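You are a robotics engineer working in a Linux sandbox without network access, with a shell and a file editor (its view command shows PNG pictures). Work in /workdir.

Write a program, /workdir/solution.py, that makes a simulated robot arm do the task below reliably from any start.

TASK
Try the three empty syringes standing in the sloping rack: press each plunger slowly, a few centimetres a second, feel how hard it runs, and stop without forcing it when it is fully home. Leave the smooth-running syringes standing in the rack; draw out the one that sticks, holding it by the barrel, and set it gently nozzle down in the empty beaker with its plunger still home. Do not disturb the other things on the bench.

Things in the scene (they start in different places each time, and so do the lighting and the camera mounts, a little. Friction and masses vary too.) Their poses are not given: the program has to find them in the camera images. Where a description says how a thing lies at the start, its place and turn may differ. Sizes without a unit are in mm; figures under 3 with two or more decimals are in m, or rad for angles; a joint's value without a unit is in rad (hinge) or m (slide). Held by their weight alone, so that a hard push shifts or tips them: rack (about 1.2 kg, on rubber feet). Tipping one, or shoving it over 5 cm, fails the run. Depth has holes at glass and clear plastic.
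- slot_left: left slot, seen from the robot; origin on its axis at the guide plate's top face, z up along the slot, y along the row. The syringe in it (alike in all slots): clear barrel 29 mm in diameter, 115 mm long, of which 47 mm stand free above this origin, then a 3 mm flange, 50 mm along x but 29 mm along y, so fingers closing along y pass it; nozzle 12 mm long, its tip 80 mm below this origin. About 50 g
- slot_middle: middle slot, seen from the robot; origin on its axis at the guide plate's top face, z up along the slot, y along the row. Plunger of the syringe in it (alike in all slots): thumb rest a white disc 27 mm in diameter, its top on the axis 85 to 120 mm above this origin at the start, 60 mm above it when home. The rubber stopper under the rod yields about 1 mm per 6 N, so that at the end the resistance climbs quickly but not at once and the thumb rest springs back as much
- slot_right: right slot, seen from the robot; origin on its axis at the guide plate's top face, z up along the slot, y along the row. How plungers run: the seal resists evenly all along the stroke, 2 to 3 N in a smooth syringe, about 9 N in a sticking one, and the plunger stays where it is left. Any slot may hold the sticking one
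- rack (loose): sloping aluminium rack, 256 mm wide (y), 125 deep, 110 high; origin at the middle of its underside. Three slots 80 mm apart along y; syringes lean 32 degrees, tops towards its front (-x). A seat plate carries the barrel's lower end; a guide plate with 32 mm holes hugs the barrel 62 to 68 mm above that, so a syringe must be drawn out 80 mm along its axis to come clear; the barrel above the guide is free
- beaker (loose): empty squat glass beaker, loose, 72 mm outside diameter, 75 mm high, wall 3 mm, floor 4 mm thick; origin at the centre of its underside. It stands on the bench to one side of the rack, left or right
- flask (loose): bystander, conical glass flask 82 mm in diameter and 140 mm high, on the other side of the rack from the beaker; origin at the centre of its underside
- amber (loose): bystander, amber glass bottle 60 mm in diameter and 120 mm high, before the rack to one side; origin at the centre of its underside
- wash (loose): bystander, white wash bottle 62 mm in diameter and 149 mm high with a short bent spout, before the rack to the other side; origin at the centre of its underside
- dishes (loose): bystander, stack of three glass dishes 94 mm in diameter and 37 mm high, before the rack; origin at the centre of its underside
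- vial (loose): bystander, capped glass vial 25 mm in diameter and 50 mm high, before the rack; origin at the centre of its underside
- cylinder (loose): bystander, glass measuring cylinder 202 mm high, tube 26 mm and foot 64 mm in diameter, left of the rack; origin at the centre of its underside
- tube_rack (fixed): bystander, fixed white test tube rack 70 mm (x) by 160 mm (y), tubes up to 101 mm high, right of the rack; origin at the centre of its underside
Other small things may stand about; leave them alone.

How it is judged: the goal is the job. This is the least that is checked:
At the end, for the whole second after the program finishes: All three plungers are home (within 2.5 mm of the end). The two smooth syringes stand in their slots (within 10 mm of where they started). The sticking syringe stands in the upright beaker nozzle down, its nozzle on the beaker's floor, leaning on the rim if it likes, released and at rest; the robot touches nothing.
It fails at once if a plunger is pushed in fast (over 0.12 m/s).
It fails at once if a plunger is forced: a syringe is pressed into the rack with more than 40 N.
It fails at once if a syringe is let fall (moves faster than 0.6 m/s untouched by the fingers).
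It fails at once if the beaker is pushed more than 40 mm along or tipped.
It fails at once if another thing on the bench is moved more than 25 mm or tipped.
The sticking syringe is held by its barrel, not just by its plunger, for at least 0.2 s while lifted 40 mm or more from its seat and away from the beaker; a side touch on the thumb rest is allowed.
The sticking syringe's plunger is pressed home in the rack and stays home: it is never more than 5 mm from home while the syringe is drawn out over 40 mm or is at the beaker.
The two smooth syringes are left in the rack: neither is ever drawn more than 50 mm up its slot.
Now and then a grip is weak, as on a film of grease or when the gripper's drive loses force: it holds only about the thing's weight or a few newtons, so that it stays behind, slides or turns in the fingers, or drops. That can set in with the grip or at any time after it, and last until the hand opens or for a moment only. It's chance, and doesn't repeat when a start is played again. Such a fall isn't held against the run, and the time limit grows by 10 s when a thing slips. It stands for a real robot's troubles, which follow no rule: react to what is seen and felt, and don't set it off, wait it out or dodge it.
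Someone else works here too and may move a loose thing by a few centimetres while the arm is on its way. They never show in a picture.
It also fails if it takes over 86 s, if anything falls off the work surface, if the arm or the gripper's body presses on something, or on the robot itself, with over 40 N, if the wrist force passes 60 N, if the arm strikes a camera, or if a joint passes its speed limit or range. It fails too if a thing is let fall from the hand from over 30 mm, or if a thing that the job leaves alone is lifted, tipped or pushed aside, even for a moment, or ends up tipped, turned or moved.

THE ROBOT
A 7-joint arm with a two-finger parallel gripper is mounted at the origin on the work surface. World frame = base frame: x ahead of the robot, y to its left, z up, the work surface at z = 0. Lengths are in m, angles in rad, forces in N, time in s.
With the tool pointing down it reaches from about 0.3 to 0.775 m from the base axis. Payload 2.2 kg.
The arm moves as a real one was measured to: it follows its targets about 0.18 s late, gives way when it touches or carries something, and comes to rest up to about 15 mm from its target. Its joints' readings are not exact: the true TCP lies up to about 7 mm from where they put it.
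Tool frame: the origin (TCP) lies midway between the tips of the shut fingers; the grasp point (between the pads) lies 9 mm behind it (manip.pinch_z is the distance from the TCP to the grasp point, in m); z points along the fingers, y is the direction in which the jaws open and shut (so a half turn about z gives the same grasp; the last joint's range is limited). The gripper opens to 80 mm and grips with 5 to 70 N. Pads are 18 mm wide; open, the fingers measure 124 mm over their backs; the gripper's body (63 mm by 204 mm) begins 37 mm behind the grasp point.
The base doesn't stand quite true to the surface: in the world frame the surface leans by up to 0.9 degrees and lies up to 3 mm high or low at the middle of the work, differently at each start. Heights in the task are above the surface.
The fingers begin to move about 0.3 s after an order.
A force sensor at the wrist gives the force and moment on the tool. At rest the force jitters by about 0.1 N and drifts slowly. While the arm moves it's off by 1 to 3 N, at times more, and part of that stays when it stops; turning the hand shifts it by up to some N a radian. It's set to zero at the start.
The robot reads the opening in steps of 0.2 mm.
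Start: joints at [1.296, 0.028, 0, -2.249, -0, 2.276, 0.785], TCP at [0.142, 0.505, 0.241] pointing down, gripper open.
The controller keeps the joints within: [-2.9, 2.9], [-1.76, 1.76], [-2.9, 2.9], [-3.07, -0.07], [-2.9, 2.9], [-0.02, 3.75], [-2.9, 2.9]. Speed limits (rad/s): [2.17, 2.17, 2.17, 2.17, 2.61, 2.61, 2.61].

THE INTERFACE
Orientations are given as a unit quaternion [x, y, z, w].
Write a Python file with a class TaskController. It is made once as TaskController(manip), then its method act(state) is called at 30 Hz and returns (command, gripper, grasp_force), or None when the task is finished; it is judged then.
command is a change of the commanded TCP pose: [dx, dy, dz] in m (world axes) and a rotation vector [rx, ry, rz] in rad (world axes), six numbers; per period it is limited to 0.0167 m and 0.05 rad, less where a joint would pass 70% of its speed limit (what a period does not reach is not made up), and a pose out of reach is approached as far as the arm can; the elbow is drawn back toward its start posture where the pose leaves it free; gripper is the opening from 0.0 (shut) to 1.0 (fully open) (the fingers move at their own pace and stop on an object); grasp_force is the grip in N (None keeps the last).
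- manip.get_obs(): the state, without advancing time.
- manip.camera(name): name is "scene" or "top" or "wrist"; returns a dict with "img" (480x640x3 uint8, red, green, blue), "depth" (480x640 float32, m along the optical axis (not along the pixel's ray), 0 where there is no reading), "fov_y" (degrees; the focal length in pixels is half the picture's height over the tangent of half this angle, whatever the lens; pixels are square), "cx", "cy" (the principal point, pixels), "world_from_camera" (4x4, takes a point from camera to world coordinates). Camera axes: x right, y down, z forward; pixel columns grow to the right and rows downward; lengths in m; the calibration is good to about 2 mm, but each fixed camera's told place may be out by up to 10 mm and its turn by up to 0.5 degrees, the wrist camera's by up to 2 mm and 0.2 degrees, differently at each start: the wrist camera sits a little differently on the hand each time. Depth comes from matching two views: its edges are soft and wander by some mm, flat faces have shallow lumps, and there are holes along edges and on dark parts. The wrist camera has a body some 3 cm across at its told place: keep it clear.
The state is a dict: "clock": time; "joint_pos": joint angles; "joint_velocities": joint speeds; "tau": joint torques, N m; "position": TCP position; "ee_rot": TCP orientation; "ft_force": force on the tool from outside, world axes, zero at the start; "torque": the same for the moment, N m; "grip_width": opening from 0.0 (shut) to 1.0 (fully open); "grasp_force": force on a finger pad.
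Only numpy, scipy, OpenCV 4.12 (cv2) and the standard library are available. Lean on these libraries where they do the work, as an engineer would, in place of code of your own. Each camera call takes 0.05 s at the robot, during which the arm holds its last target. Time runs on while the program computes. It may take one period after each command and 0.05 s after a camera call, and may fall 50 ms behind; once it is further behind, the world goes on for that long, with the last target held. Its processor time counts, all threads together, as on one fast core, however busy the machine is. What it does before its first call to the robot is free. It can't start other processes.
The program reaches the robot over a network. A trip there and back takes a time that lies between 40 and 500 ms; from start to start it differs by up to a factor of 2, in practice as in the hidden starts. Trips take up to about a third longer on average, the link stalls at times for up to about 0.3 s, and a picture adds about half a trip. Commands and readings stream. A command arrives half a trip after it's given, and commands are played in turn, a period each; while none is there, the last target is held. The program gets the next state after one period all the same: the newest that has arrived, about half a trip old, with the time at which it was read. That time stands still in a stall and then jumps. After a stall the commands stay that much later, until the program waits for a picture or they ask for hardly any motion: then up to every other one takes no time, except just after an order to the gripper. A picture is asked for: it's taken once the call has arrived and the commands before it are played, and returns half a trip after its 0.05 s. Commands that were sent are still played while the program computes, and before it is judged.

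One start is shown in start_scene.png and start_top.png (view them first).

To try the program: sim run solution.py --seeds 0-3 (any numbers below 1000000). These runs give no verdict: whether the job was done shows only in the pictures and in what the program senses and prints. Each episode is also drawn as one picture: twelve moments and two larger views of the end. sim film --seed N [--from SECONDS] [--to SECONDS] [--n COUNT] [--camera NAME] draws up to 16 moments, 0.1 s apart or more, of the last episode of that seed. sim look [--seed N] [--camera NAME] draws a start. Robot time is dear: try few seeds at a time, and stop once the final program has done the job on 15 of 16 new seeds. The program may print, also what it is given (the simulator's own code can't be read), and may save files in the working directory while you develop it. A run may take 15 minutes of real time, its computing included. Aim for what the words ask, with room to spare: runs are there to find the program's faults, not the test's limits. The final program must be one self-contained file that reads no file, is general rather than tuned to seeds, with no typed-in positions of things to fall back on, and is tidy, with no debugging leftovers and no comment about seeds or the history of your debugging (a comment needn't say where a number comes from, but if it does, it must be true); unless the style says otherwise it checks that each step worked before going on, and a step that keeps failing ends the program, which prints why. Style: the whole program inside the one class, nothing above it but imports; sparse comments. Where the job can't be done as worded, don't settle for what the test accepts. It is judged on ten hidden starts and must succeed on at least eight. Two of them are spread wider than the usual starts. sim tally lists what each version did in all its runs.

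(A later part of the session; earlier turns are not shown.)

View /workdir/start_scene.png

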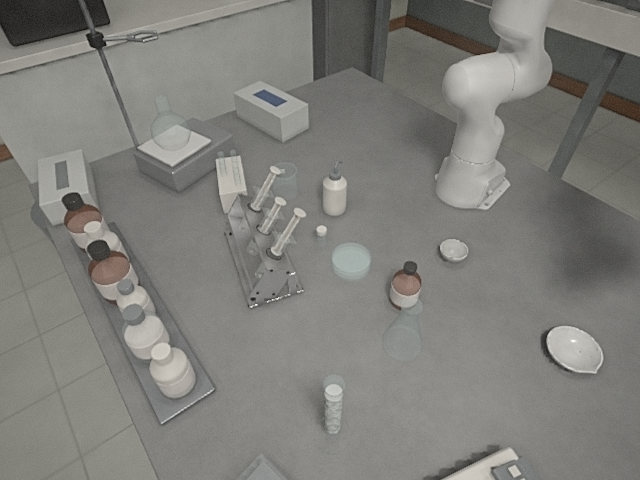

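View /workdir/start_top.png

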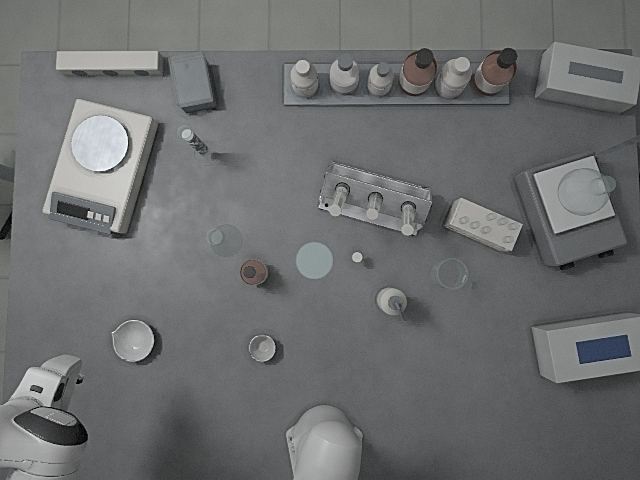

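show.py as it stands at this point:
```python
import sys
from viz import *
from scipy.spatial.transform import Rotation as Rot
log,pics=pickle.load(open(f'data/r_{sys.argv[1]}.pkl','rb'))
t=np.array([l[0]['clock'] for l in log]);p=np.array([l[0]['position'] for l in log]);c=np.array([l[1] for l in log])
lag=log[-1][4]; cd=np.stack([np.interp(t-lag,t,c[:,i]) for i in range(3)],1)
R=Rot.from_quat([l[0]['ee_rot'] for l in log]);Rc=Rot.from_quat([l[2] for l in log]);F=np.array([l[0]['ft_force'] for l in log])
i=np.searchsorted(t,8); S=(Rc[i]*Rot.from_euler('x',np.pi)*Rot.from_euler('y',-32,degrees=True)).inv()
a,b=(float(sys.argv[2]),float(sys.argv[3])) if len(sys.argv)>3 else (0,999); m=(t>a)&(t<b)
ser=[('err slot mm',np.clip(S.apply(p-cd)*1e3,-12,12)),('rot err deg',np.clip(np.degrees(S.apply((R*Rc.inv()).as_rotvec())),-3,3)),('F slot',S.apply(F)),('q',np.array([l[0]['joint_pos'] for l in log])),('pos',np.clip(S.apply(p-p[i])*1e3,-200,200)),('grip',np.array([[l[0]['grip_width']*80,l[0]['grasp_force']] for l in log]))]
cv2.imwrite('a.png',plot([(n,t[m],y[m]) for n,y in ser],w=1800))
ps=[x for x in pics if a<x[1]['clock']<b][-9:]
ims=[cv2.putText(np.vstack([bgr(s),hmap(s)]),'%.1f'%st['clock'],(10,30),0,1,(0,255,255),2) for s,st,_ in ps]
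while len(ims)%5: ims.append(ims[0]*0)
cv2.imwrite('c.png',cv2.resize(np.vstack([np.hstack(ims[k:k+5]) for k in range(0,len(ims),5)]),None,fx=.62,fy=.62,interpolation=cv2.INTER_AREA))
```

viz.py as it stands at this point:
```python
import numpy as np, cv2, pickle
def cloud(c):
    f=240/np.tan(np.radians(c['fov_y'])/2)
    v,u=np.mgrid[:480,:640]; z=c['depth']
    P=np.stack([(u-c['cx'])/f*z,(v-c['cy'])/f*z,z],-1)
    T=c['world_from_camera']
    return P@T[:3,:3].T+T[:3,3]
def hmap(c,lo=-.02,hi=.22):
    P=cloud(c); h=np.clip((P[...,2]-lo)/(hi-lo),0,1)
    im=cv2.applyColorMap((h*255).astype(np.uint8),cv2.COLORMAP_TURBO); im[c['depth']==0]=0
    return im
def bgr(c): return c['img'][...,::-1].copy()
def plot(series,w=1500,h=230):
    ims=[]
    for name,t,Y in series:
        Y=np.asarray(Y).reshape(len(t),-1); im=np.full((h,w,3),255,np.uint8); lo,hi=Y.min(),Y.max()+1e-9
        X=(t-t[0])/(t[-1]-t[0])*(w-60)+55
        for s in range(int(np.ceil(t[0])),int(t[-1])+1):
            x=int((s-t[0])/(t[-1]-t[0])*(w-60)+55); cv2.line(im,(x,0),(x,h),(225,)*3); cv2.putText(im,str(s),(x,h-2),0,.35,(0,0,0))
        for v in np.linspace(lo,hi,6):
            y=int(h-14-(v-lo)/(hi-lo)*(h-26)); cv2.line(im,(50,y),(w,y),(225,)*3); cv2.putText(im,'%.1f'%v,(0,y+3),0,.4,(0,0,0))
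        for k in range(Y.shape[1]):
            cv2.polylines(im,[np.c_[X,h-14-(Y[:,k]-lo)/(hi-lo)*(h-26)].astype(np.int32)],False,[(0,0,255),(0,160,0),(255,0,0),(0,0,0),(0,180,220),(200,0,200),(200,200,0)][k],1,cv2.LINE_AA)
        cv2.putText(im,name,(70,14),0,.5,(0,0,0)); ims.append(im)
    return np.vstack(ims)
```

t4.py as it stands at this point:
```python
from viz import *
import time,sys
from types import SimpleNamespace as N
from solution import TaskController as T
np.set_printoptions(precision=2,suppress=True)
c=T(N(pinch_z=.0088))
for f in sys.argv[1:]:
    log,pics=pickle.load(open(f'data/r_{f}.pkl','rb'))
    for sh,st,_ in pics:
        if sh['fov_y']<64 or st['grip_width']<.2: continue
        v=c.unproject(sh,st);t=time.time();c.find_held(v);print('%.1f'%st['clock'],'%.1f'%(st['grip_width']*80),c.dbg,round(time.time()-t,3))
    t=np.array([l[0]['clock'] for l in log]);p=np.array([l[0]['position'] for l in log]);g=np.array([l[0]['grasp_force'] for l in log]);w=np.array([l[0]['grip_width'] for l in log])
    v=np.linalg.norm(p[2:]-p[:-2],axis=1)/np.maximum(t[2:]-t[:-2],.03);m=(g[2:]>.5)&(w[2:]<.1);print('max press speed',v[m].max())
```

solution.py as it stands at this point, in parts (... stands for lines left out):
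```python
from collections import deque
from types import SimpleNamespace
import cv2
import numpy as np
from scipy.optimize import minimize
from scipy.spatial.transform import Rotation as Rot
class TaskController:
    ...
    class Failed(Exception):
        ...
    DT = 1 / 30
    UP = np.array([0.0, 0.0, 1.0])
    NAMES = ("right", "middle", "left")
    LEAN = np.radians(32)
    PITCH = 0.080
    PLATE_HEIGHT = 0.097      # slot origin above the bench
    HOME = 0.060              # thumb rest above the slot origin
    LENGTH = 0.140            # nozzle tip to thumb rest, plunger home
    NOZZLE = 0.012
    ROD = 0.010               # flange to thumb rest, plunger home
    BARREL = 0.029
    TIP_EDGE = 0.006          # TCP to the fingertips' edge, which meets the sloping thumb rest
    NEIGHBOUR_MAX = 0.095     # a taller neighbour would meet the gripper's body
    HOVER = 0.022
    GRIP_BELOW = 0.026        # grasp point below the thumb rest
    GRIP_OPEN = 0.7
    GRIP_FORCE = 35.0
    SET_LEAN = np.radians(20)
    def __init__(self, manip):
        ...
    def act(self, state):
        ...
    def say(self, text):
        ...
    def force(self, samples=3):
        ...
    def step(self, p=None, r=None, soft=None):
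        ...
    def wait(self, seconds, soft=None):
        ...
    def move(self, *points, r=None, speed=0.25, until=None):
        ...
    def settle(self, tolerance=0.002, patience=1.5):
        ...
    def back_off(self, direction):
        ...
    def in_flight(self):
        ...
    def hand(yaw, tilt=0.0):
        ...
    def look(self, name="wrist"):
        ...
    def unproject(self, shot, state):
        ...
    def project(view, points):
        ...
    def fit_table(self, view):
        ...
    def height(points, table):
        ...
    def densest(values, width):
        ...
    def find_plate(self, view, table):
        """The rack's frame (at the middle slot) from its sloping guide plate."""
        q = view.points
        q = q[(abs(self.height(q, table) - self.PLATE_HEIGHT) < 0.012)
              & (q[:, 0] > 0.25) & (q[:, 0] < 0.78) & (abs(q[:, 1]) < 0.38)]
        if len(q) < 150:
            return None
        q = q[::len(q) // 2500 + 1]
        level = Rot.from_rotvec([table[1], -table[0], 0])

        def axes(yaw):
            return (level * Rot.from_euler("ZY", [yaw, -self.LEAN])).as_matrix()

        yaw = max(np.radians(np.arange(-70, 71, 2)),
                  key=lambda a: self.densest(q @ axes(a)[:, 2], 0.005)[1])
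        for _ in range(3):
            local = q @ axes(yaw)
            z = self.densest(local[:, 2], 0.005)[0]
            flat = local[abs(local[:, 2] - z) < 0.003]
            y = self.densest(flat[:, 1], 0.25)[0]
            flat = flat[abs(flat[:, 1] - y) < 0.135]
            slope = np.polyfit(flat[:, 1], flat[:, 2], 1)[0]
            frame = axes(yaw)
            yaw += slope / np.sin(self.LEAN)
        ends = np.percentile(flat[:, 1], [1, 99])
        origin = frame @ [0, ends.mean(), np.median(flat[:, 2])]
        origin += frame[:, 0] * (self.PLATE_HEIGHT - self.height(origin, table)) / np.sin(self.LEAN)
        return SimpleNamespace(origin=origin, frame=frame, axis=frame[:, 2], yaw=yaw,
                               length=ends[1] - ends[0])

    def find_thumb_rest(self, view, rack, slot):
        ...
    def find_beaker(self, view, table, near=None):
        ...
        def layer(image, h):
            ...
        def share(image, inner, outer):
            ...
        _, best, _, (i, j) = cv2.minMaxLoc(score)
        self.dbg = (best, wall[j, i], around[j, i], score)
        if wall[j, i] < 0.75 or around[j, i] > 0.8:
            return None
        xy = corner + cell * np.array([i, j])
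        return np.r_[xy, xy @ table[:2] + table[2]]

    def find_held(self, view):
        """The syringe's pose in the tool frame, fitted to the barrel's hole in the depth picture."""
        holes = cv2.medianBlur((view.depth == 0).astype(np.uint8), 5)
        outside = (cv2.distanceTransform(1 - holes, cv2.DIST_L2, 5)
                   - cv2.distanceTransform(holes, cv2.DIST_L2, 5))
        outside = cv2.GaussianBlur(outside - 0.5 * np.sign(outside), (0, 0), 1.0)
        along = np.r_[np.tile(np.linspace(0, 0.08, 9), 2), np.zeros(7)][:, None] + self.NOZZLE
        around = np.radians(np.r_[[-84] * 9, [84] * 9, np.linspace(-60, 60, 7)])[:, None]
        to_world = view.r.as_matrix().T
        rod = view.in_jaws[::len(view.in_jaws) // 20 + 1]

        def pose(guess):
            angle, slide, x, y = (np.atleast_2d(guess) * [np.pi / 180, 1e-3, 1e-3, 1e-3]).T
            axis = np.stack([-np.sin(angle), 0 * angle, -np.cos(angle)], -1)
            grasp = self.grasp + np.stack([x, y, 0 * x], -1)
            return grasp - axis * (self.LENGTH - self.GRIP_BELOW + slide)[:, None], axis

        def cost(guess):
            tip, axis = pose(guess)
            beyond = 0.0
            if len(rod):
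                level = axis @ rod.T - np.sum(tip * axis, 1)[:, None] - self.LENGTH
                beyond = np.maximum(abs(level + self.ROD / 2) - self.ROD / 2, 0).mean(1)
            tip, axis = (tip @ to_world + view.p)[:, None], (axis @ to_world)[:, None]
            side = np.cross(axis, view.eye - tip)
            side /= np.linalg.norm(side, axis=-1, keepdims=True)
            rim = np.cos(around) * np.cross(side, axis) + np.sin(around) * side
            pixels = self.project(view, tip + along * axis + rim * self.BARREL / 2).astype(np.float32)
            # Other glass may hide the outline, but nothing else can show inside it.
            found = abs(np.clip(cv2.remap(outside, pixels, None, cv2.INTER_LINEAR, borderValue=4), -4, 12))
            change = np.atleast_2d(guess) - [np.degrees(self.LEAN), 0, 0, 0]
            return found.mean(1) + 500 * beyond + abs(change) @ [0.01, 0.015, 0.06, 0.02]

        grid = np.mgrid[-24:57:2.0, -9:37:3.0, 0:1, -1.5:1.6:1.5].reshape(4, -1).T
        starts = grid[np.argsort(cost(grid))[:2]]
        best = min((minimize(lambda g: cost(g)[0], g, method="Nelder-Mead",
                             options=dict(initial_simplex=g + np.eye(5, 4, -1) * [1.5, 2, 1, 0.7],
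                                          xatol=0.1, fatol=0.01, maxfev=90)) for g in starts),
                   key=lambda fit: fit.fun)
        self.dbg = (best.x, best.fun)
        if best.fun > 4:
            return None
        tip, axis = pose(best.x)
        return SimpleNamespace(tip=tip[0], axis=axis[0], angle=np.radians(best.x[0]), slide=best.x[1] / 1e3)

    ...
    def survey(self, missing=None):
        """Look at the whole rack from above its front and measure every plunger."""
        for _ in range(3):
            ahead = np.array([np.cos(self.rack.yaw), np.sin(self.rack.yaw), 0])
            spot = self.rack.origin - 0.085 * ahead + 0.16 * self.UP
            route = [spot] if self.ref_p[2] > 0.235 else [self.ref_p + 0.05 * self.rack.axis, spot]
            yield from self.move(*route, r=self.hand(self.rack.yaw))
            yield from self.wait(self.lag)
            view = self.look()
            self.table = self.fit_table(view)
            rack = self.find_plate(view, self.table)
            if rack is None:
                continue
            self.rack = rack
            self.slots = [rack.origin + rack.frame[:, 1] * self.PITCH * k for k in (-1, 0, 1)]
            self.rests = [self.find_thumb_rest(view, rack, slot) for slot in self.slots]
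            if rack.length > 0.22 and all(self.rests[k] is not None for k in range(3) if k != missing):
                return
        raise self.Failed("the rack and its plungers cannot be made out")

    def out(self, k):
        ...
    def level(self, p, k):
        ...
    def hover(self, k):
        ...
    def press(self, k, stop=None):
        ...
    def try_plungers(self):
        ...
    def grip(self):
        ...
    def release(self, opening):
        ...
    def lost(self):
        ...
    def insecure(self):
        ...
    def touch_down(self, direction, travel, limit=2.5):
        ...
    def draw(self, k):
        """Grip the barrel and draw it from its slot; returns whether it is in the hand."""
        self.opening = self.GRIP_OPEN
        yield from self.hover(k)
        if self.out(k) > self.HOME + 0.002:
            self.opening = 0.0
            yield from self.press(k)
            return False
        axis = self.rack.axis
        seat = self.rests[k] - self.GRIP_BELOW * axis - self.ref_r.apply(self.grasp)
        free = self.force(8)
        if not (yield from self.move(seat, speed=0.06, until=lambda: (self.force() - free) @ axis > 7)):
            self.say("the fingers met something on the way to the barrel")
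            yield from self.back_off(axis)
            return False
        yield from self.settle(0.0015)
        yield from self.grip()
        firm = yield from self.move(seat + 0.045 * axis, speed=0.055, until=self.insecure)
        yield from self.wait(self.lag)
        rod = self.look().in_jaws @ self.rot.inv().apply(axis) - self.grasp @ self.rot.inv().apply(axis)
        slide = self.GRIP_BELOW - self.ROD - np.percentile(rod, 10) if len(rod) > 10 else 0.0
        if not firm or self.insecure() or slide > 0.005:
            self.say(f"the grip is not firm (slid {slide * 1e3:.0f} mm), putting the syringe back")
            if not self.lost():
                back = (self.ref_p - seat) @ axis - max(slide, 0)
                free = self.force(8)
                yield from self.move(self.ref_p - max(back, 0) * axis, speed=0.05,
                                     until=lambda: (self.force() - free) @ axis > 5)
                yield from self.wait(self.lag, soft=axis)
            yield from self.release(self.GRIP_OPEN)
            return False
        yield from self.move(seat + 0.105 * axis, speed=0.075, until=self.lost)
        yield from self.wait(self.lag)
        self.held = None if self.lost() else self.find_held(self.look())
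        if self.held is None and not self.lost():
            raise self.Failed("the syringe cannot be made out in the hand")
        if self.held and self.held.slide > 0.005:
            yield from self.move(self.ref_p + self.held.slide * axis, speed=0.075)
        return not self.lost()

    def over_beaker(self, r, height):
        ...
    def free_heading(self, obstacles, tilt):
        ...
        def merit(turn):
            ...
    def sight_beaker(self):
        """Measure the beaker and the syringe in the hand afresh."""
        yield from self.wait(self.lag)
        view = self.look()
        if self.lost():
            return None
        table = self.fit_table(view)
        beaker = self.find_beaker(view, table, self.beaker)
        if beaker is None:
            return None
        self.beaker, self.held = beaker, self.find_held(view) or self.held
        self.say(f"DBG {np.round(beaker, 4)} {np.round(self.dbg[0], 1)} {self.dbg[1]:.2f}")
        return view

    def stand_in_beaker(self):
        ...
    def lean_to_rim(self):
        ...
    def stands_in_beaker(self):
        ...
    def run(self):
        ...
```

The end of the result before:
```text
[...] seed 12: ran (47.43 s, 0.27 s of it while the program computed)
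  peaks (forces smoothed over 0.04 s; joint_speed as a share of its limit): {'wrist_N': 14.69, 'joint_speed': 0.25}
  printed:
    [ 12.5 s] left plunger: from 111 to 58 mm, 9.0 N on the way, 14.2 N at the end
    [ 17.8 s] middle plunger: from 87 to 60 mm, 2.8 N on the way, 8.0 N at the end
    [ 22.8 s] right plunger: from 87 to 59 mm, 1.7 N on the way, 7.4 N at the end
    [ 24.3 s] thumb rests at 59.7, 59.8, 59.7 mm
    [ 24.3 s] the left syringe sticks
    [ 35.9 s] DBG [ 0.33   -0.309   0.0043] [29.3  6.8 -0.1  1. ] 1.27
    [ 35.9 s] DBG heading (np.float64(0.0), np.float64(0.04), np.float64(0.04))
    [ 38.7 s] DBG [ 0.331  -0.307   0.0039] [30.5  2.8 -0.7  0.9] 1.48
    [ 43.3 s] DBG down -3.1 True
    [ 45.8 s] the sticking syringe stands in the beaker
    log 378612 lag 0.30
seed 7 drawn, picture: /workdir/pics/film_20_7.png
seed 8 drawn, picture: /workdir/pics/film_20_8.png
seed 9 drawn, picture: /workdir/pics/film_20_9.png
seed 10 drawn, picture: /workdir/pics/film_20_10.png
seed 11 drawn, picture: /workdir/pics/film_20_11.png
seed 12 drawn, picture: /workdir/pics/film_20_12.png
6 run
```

```bash
cd /workdir; python3 show.py 398741 28 52;  python3 t4.py 398741
```

View /workdir/a.png

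View /workdir/c.png

```text
27.6 56.0 (array([11.3 , 51.1 ,  0.28, -5.78]), np.float64(4.186439987045363)) 0.029
30.7 28.4 (array([-13.33,   9.94,   0.11,   0.6 ]), np.float64(3.3441473162279625)) 0.022
33.7 56.0 (array([11.01, 49.01,  0.98, -1.59]), np.float64(4.202761052729284)) 0.028
39.5 28.1 (array([22.26, -2.24,  0.26,  1.66]), np.float64(2.0133112341987736)) 0.026
41.1 28.1 (array([30.75, -1.85, -0.83,  1.6 ]), np.float64(0.3695712964133746)) 0.026
44.2 28.1 (array([-9.34,  3.15,  0.08,  2.51]), np.float64(3.193199468153601)) 0.026
46.1 28.1 (array([30.01, -1.96, -0.  ,  1.83]), np.float64(1.5840791974404436)) 0.024
47.1 28.1 (array([30.12, -1.86, -0.25,  1.24]), np.float64(1.2355111691057223)) 0.028
48.1 28.1 (array([30.31, -1.53, -0.63,  1.59]), np.float64(1.261127035475637)) 0.022
49.2 28.1 (array([30.01, -2.06, -0.14,  1.58]), np.float64(1.265355783227795)) 0.024
50.2 28.1 (array([29.42, -0.41,  0.01,  1.63]), np.float64(1.199806346062501)) 0.027
51.2 28.1 (array([30.37, -1.6 , -0.57,  1.5 ]), np.float64(1.21558049666709)) 0.026
max press speed 0.029158110146143907
```

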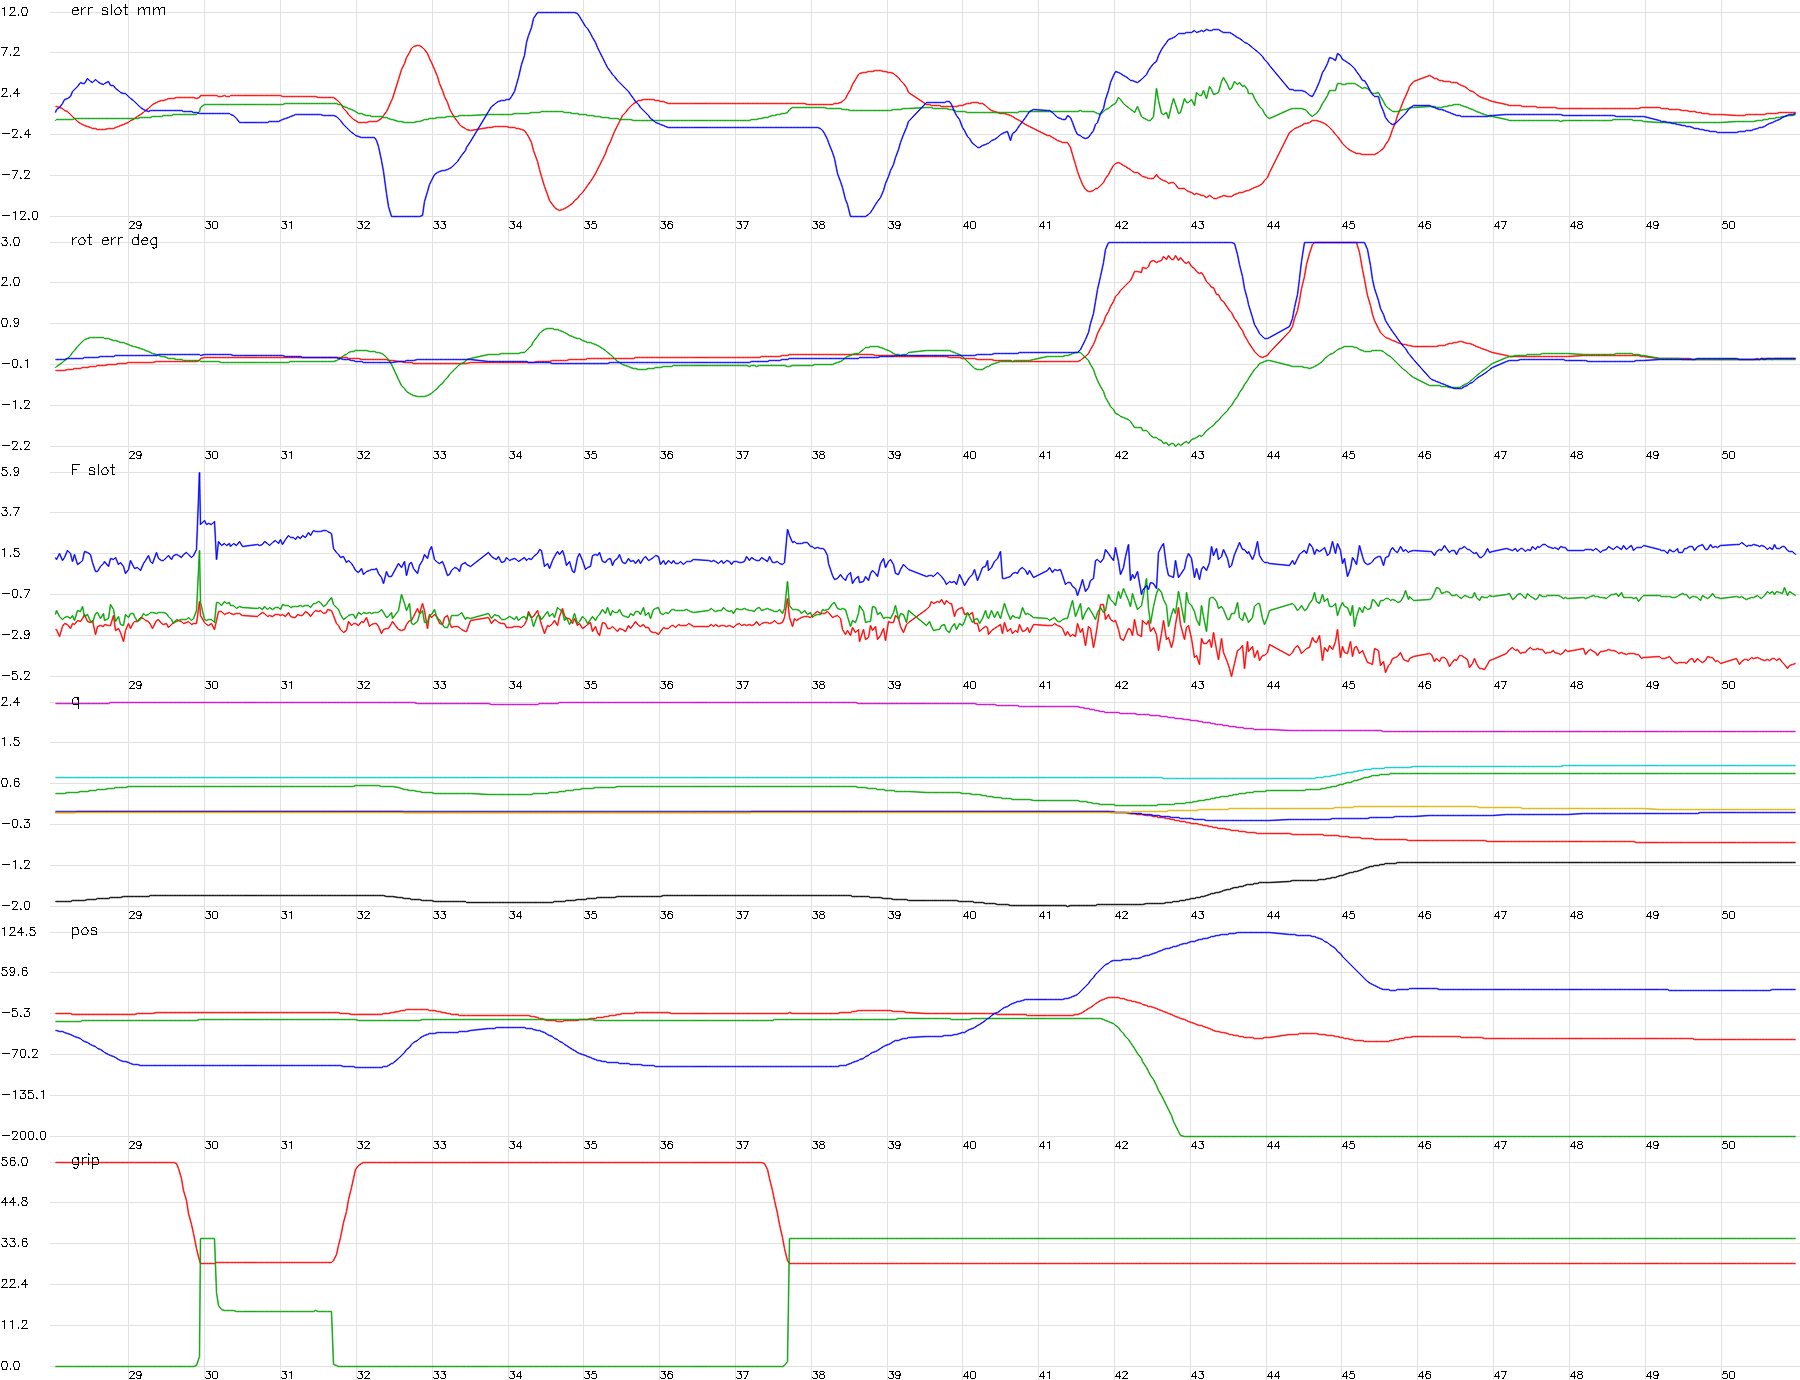

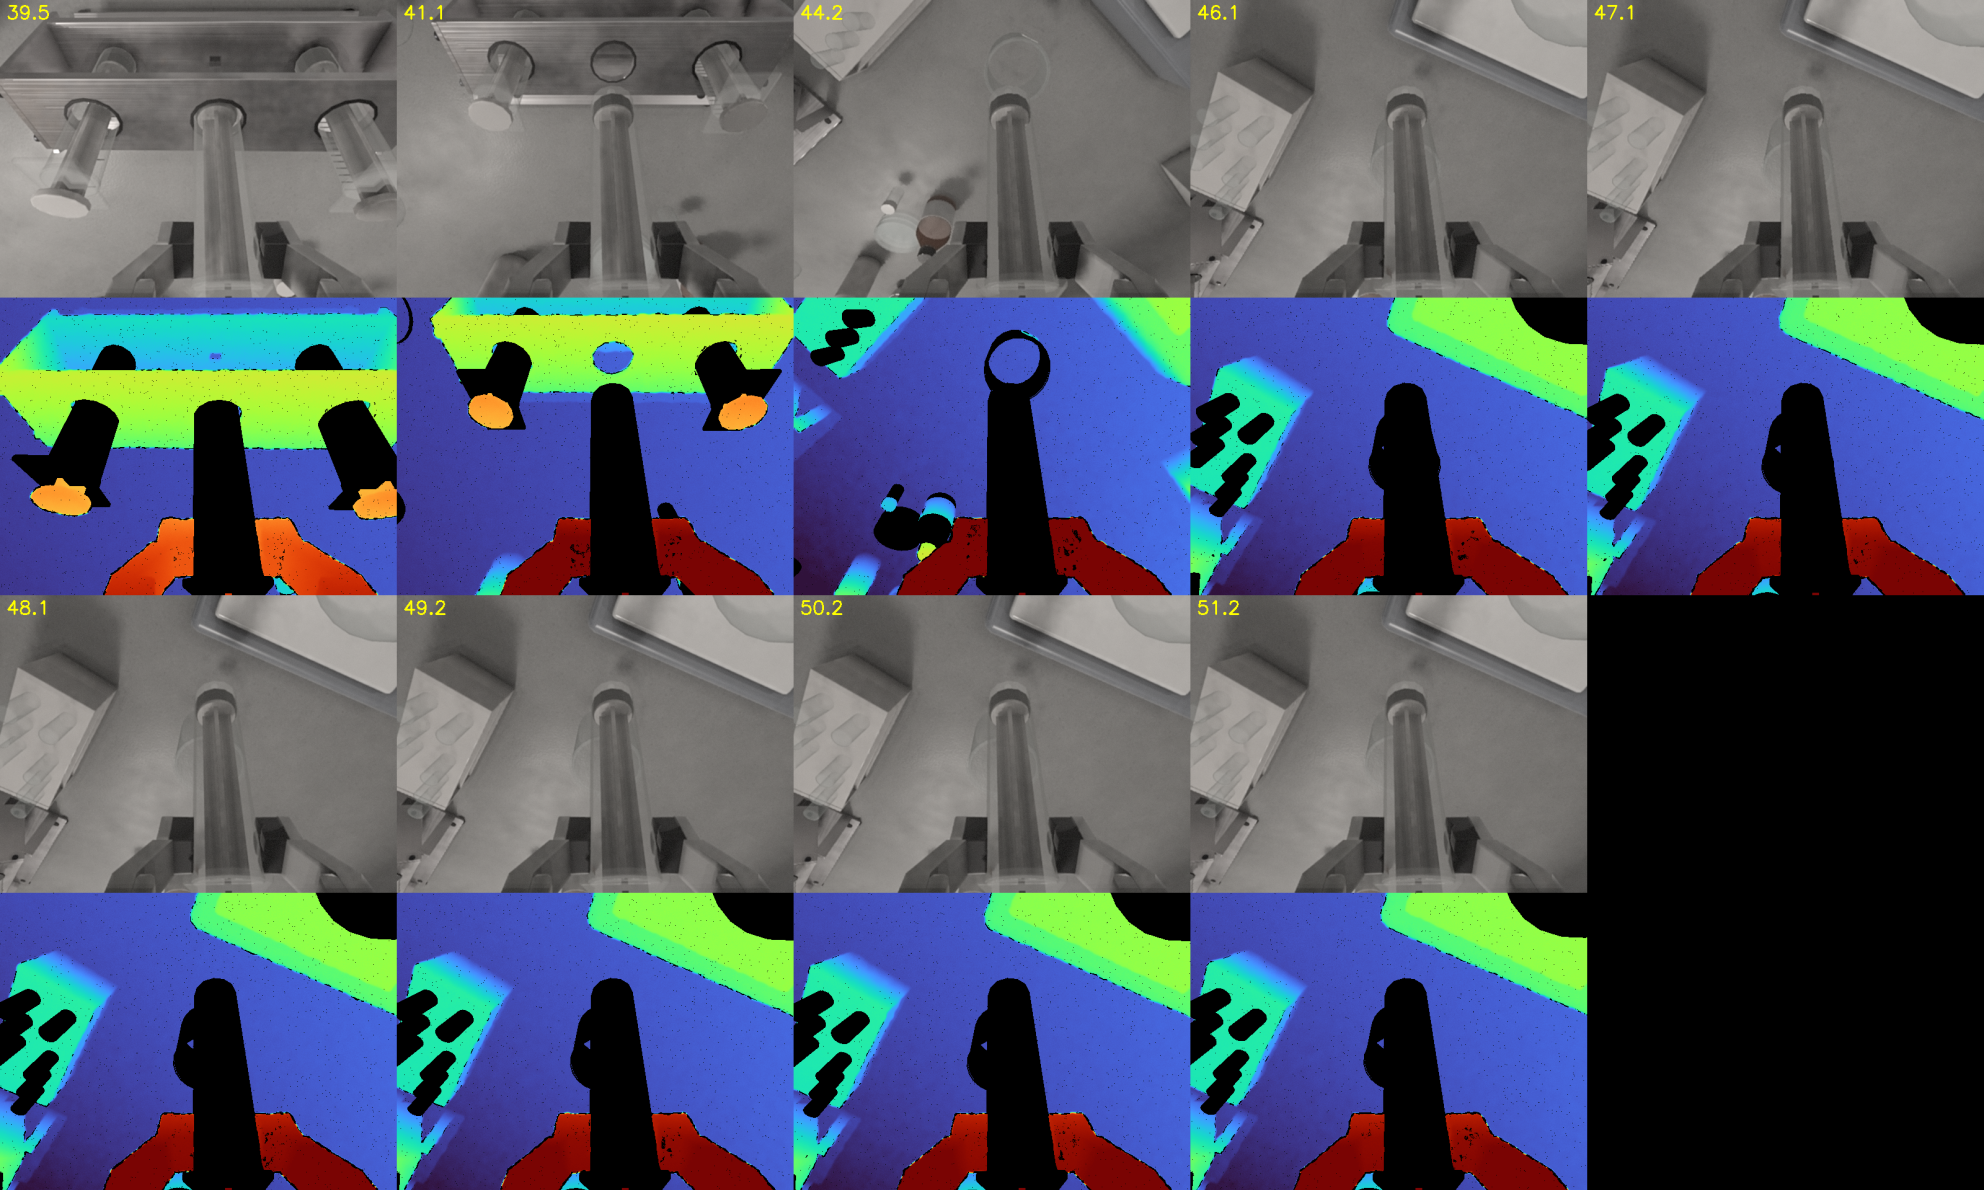

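```bash
cd /workdir; python3 - <<'E'
s=open('solution.py').read()
def rep(a,b):
    global s
    assert s.count(a)==1,a
    s=s.replace(a,b)
a=s.index("    def find_held");b=s.index("    # The job")
s=s[:a]+'''    def in_hand(self, fit):
        """Nozzle tip and axis in the tool frame for (turn in degrees; slide, x and y in mm)."""
        angle, slide, x, y = np.moveaxis(np.asarray(fit) * [np.pi / 180, 1e-3, 1e-3, 1e-3], -1, 0)
        axis = np.stack([-np.sin(angle), 0 * angle, -np.cos(angle)], -1)
        tip = self.grasp + np.stack([x, y, 0 * x], -1) - axis * (self.LENGTH - self.GRIP_BELOW + slide)[..., None]
        return SimpleNamespace(fit=fit, angle=angle, slide=slide, tip=tip, axis=axis)

    def find_held(self, view, last):
        """The syringe's pose in the hand, fitted to the barrel's hole in the depth picture."""
        holes = cv2.medianBlur((view.depth == 0).astype(np.uint8), 5)
        outside = (cv2.distanceTransform(1 - holes, cv2.DIST_L2, 5)
                   - cv2.distanceTransform(holes, cv2.DIST_L2, 5))
        outside = cv2.GaussianBlur(outside - 0.5 * np.sign(outside), (0, 0), 1.0)
        along = np.r_[np.tile(np.linspace(0, 0.08, 9), 2), np.zeros(7)][:, None] + self.NOZZLE
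        around = np.radians(np.r_[[-84] * 9, [84] * 9, np.linspace(-60, 60, 7)])[:, None]
        to_world = view.r.as_matrix().T
        rod = view.in_jaws[::len(view.in_jaws) // 20 + 1]

        def cost(fits):
            held = self.in_hand(fits)
            level = held.axis @ rod.T - np.sum(held.tip * held.axis, 1)[:, None] - self.LENGTH
            astray = np.maximum(abs(level + self.ROD / 2) - self.ROD / 2, 0).sum(1) / max(len(rod), 1)
            tip, axis = (held.tip @ to_world + view.p)[:, None], (held.axis @ to_world)[:, None]
            side = np.cross(axis, view.eye - tip)
            side /= np.linalg.norm(side, axis=-1, keepdims=True)
            rim = np.cos(around) * np.cross(side, axis) + np.sin(around) * side
            pixels = self.project(view, tip + along * axis + rim * self.BARREL / 2).astype(np.float32)
            # Other glass may hide the outline, but nothing else can show inside it.
            off = abs(np.clip(cv2.remap(outside, pixels, None, cv2.INTER_LINEAR, borderValue=4), -4, 12))
            return off.mean(1) + 500 * astray + abs(fits - last.fit) @ [0.02, 0.04, 0.1, 0.03]

        grid = np.mgrid[-24:71:2.0, -9:37:3.0, 0:1, 0:1].reshape(4, -1).T + last.fit * [0, 0, 1, 1]
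        starts = [last.fit, *grid[np.argsort(cost(grid))[:3]]]
        best = min((minimize(lambda fit: cost(fit[None])[0], start, method="Nelder-Mead",
                             options=dict(initial_simplex=start + np.eye(5, 4, -1) * [-1.5, 2, 1, 1],
                                          xatol=0.1, fatol=0.01, maxfev=90)) for start in starts),
                   key=lambda result: result.fun)
        self.dbg = (best.x, best.fun)
        return self.in_hand(best.x) if best.fun < 4 else last

'''+s[b:]
rep('''        self.held = None if self.lost() else self.find_held(self.look())
        if self.held is None and not self.lost():
            raise self.Failed("the syringe cannot be made out in the hand")
        if self.held and self.held.slide > 0.005:
''','''        self.held = self.find_held(self.look(), self.in_hand(np.array([np.degrees(self.LEAN), 0, 0, 0])))
        if self.held.slide > 0.005 and not self.lost():
''')
rep('''        table = self.fit_table(view)
        beaker = self.find_beaker(view, table, self.beaker)
        if beaker is None:
            return None
        self.beaker, self.held = beaker, self.find_held(view) or self.held
''','''        beaker = self.find_beaker(view, self.fit_table(view), self.beaker)
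        self.held = self.find_held(view, self.held)
        if beaker is None:
            return None
        self.beaker = beaker
''')
rep('''        for _ in range(3):
            view = yield from self.sight_beaker()
            if self.lost():
                return
            if view:
                break
''','''        for aside in (0.04, -0.04, 0.0):
            view = yield from self.sight_beaker()
            if self.lost():
                return
            if view:
                break
            yield from self.move(self.over_beaker(r, 0.18) + r.apply([0, aside, 0]), until=self.lost)
''')
open('solution.py','w').write(s)
E
cat > t4.py <<'E'
from viz import *
import time,sys,glob
from types import SimpleNamespace as N
from solution import TaskController as T
np.set_printoptions(precision=1,suppress=True)
c=T(N(pinch_z=.0088))
for f in sys.argv[1:] or [x[7:13] for x in sorted(glob.glob('data/r_*'))]:
    log,pics=pickle.load(open(f'data/r_{f}.pkl','rb'));print(f)
    last=c.in_hand(np.array([32.,0,0,0]));o=[];r0=None
    for sh,st,_ in pics:
        v=c.unproject(sh,st)
        if sh['fov_y']<64:
            if sh['fov_y']<55: tb=c.fit_table(v);b0=c.find_beaker(v,tb);r0=c.find_plate(v,tb)
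            continue
        if st['grip_width']<.2 and st['position'][2]>.24:
            r=c.find_plate(v,c.fit_table(v))
            if r.length>.235: o.append('%.0fs %s %.1f'%(st['clock'],(r.origin-r0.origin)*1e3,np.degrees(r.yaw-r0.yaw)))
        if .3<st['grip_width']<.4 and st['position'][2]>.185:
            last=c.find_held(v,last);print('   %.1f'%st['clock'],c.dbg[0],'%.2f'%c.dbg[1],last.tip*1e3,end='')
            if np.linalg.norm((v.p-b0)[:2])<.1:
                b=c.find_beaker(v,c.fit_table(v),b0);print('  B',None if b is None else (b-b0)*1e3,np.array(c.dbg[:3])*100,end='')
            print()
        if st['grip_width']>.8:
            b=c.find_beaker(v,c.fit_table(v),b0);print('   end B',None if b is None else (b-b0)*1e3,np.array(c.dbg[:3])*100)
    print('  ',o)
E
python3 t4.py
```

```text
358391
   31.3 [30.4  0.9  0.1 -0.1] 0.59 [58.2 -0.1 90.3]
   33.9 [30.4  1.1  0.  -0.3] 0.85 [58.2 -0.3 90.5]  B [12. -1.  4.] [61.4 90.5 58.2]
   37.0 [30.1  1.1 -0.  -0.1] 1.49 [57.7 -0.1 90.8]  B [9.  3.  3.7] [64.4 92.4 56.1]
   39.0 [30.1  1.2 -0.  -0.1] 1.55 [57.7 -0.1 90.9]  B [9.  3.  3.8] [63.9 92.7 57.6]
   end B [9.  2.  3.8] [63.8 92.7 57.7]
   ['4s [ 9.1 -4.6  4.6] 0.1', '24s [16.4 -6.2  4.7] -0.3']
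370780
   31.1 [31.5 -0.  -0.6  1.1] 0.91 [59.   1.1 88.4]
   34.7 [30.   1.3 -0.6  0.4] 1.47 [57.   0.4 91. ]  B [22.  -2.  -0.6] [59.  85.6 53.1]
   36.6 [30.1  1.4 -0.6  1.2] 1.52 [57.3  1.2 91. ]  B [20.  -1.  -1.5] [65.1 95.2 60.2]
   end B [20.  -1.  -1.3] [64.9 93.1 56.4]
   ['4s [12.2 -8.8  1.3] 0.6', '23s [12.9 -8.4  1. ] 0.5']
378612
   32.5 [31.   0.5 -0.3  0.9] 0.77 [58.7  0.9 89.4]
   36.3 [29.8  0.5 -0.4  1.1] 1.31 [56.6  1.1 90.6]  B [  2.  -17.   12.4] [61.7 89.  54.5]
   39.0 [30.2  2.9 -0.4  0.9] 1.49 [58.4  0.9 92.3]  B [  3.  -15.   12.1] [66. 95. 58.]
   end B [  2.  -15.   12.2] [65.8 94.9 58.1]
   ['3s [  7.7 -10.5  11.3] 0.2', '25s [  7.4 -11.8  10.9] 0.2']
380144
   34.7 [31.6 -0.5 -0.   0.6] 0.78 [59.4  0.6 88. ]
   37.7 [30.6  0.  -0.   1.3] 1.02 [58.1  1.3 89.3]  B [ 3.  -4.  -1.2] [63.5 91.  55.1]
   40.2 [31.1  0.7 -0.1  0.8] 1.28 [59.1  0.8 89.4]  B [ 3.  -2.  -1.6] [65.9 94.8 57.7]
   end B [ 2.  -1.  -1.7] [66.3 95.6 58.5]
   ['3s [6.1 3.1 0.9] 0.0', '26s [5.8 2.9 0.8] -0.1']
382846
   39.0 [29.6  1.1 -0.   1.9] 1.08 [56.8  1.9 91.3]
   42.1 [28.8  1.2 -0.1  1. ] 1.47 [55.5  1.  92.1]  B [ 3.  -8.  -0.1] [61.6 92.  60.8]
   43.5 [28.9  1.3 -0.2  1.3] 1.48 [55.5  1.3 92.2]  B [ 1.  -7.  -0.6] [64.  95.7 63.5]
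   45.2 [29.4  1.4 -0.2  1.1] 1.27 [56.4  1.1 91.8]  B [ 0.  -6.  -0.7] [65.3 95.5 60.3]
   ['4s [-7.  -8.8  1.1] -0.2', '29s [ -6.9 -10.1   1. ] -0.0']
383573
   36.8 [31.3 -0.1 -0.   0.7] 0.67 [59.1  0.7 88.5]
   39.5 [30.2 -0.1  0.   0.6] 1.13 [57.3  0.6 89.7]  B [  5. -12.   6.] [56.5 84.7 56.5]
   42.0 [30.7 -0.1  0.1  0.7] 1.53 [58.3  0.7 89.1]  B [  4.  -10.    5.7] [64.8 94.3 58.9]
   end B [ 4.  -9.   5.7] [64.9 93.7 57.6]
   ['3s [ 7.2 -5.7  7.1] -0.4', '23s [ 6.8 -6.8  7. ] -0.4', '28s [ 6.9 -6.7  6.8] -0.4']
384033
   34.8 [30.1 -0.  -0.   1. ] 0.45 [57.1  1.  89.8]
   39.0 [28.5 -0.  -0.1  0.3] 1.15 [54.3  0.3 91.4]  B [  9.  -12.    7.5] [57.2 85.2 56.2]
   42.9 [30.   0.3 -0.1  0.5] 1.19 [57.1  0.5 90.1]  B [10.  -8.   7.3] [59.9 89.7 59.6]
   end B [10.  -7.   7.3] [59.2 88.9 59.4]
   ['3s [12.6 -5.6  8.9] 2.4', '21s [12.6 -6.4  8.9] 2.4', '26s [12.4 -6.9  8.5] 2.4']
386604
   32.4 [31.1 -1.3 -0.1  0.2] 1.26 [58.   0.2 87.7]
   34.9 [29.9 -1.  -0.1 -0.7] 1.03 [56.2 -0.7 89.2]  B [ 18.  -18.    1.1] [57.8 84.1 52.6]
   36.1 [30.3 -0.9 -0.1 -0.1] 0.80 [56.8 -0.1 88.8]  B [ 17.  -18.    1.1] [61.9 91.7 59.7]
   37.6 [30.7 -1.4 -0.1 -0.2] 1.33 [57.4 -0.2 87.9]  B [ 16.  -17.    0.9] [62.3 90.6 56.6]
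   ['3s [ 12.4 -16.7   2.7] 0.8', '24s [ 14.6 -17.2   2.2] 0.3']
398741
   41.1 [30.2 -1.8 -0.2  1.6] 0.47 [56.3  1.6 88.2]
   44.2 [29.6 -1.8 -0.8  3.5] 1.26 [54.6  3.5 88.8]  B [-11.  -18.    3.6] [58.9 87.3 56.7]
   46.1 [30.5 -1.9 -0.7  1.8] 1.55 [56.2  1.8 87.7]  B None [42.2 60.9 37.3]
   47.1 [30.5 -1.8 -0.8  1.3] 1.17 [56.2  1.3 87.9]  B None [41.5 65.5 48.1]
   48.1 [30.5 -1.9 -0.7  1.5] 1.15 [56.2  1.5 87.8]  B None [40.7 66.4 51.4]
   49.2 [30.4 -1.8 -0.7  1.6] 1.17 [56.   1.6 88. ]  B None [40.4 65.4 49.9]
   50.2 [30.3 -1.3 -0.7  1.6] 1.16 [56.2  1.6 88.5]  B None [41.4 65.  47. ]
   51.2 [30.3 -1.3 -0.7  1.6] 1.11 [56.2  1.6 88.5]  B None [40.6 65.9 50.6]
   ['4s [ -5.7 -12.4   4.6] 0.1', '26s [ -3.4 -13.5   4.5] 0.2']
411608
   34.7 [30.8  0.  -0.   0.7] 1.31 [58.3  0.7 89.1]
   36.7 [30.8  1.3 -0.   0.4] 1.39 [59.1  0.4 90.3]  B [ 8.   0.  -6.9] [55.8 84.6 57.7]
   39.4 [29.6  2.1  0.   0.4] 1.55 [57.4  0.4 92.1]  B [ 6.   2.  -6.9] [62.8 92.7 60. ]
   end B [ 7.   2.  -6.9] [61.3 89.6 56.6]
   ['4s [ 4.3  0.1 -6.1] 0.3', '27s [ 5.3 -0.1 -6.1] 0.4']
421849
   45.3 [30.8 -0.1 -0.2  1.1] 0.52 [58.2  1.1 89. ]
   49.0 [28.8 -0.3 -0.1  1.1] 1.09 [54.7  1.1 90.8]  B [16.  -4.   6.6] [57.4 85.1 55.3]
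   50.7 [29.4  0.7 -0.1  0.8] 1.41 [56.2  0.8 91.1]  B [14.  -3.   6.1] [65.3 95.3 60. ]
   52.2 [30.1  0.9 -0.1  1.3] 1.18 [57.4  1.3 90.6]  B [14.  -3.   6.2] [64.2 94.  59.7]
   end B [13.  -3.   6.2] [62.5 92.5 59.9]
   ['4s [ 9.  -2.9  3.8] -0.5', '25s [15.5 -2.1  4. ] -2.2', '31s [15.7 -2.2  3.8] -2.3']
423150
   35.5 [30.3 -0.6 -0.1 -0.6] 0.70 [57.  -0.6 89.1]
   39.3 [29.7 -0.6 -0.5  1.7] 1.39 [55.7  1.7 89.7]  B [  2.  -10.    4.5] [55.9 85.  58.3]
   41.8 [30.9 -0.2 -1.  -0. ] 1.31 [57.3 -0.  88.9]  B [ 2.  -9.   4.2] [61.9 93.  62.3]
   end B [ 2.  -9.   4.2] [62.2 92.3 60.3]
   ['4s [ 6.7 -5.8  3.1] 1.2', '27s [ 6.6 -5.5  2.9] 1.3']
```

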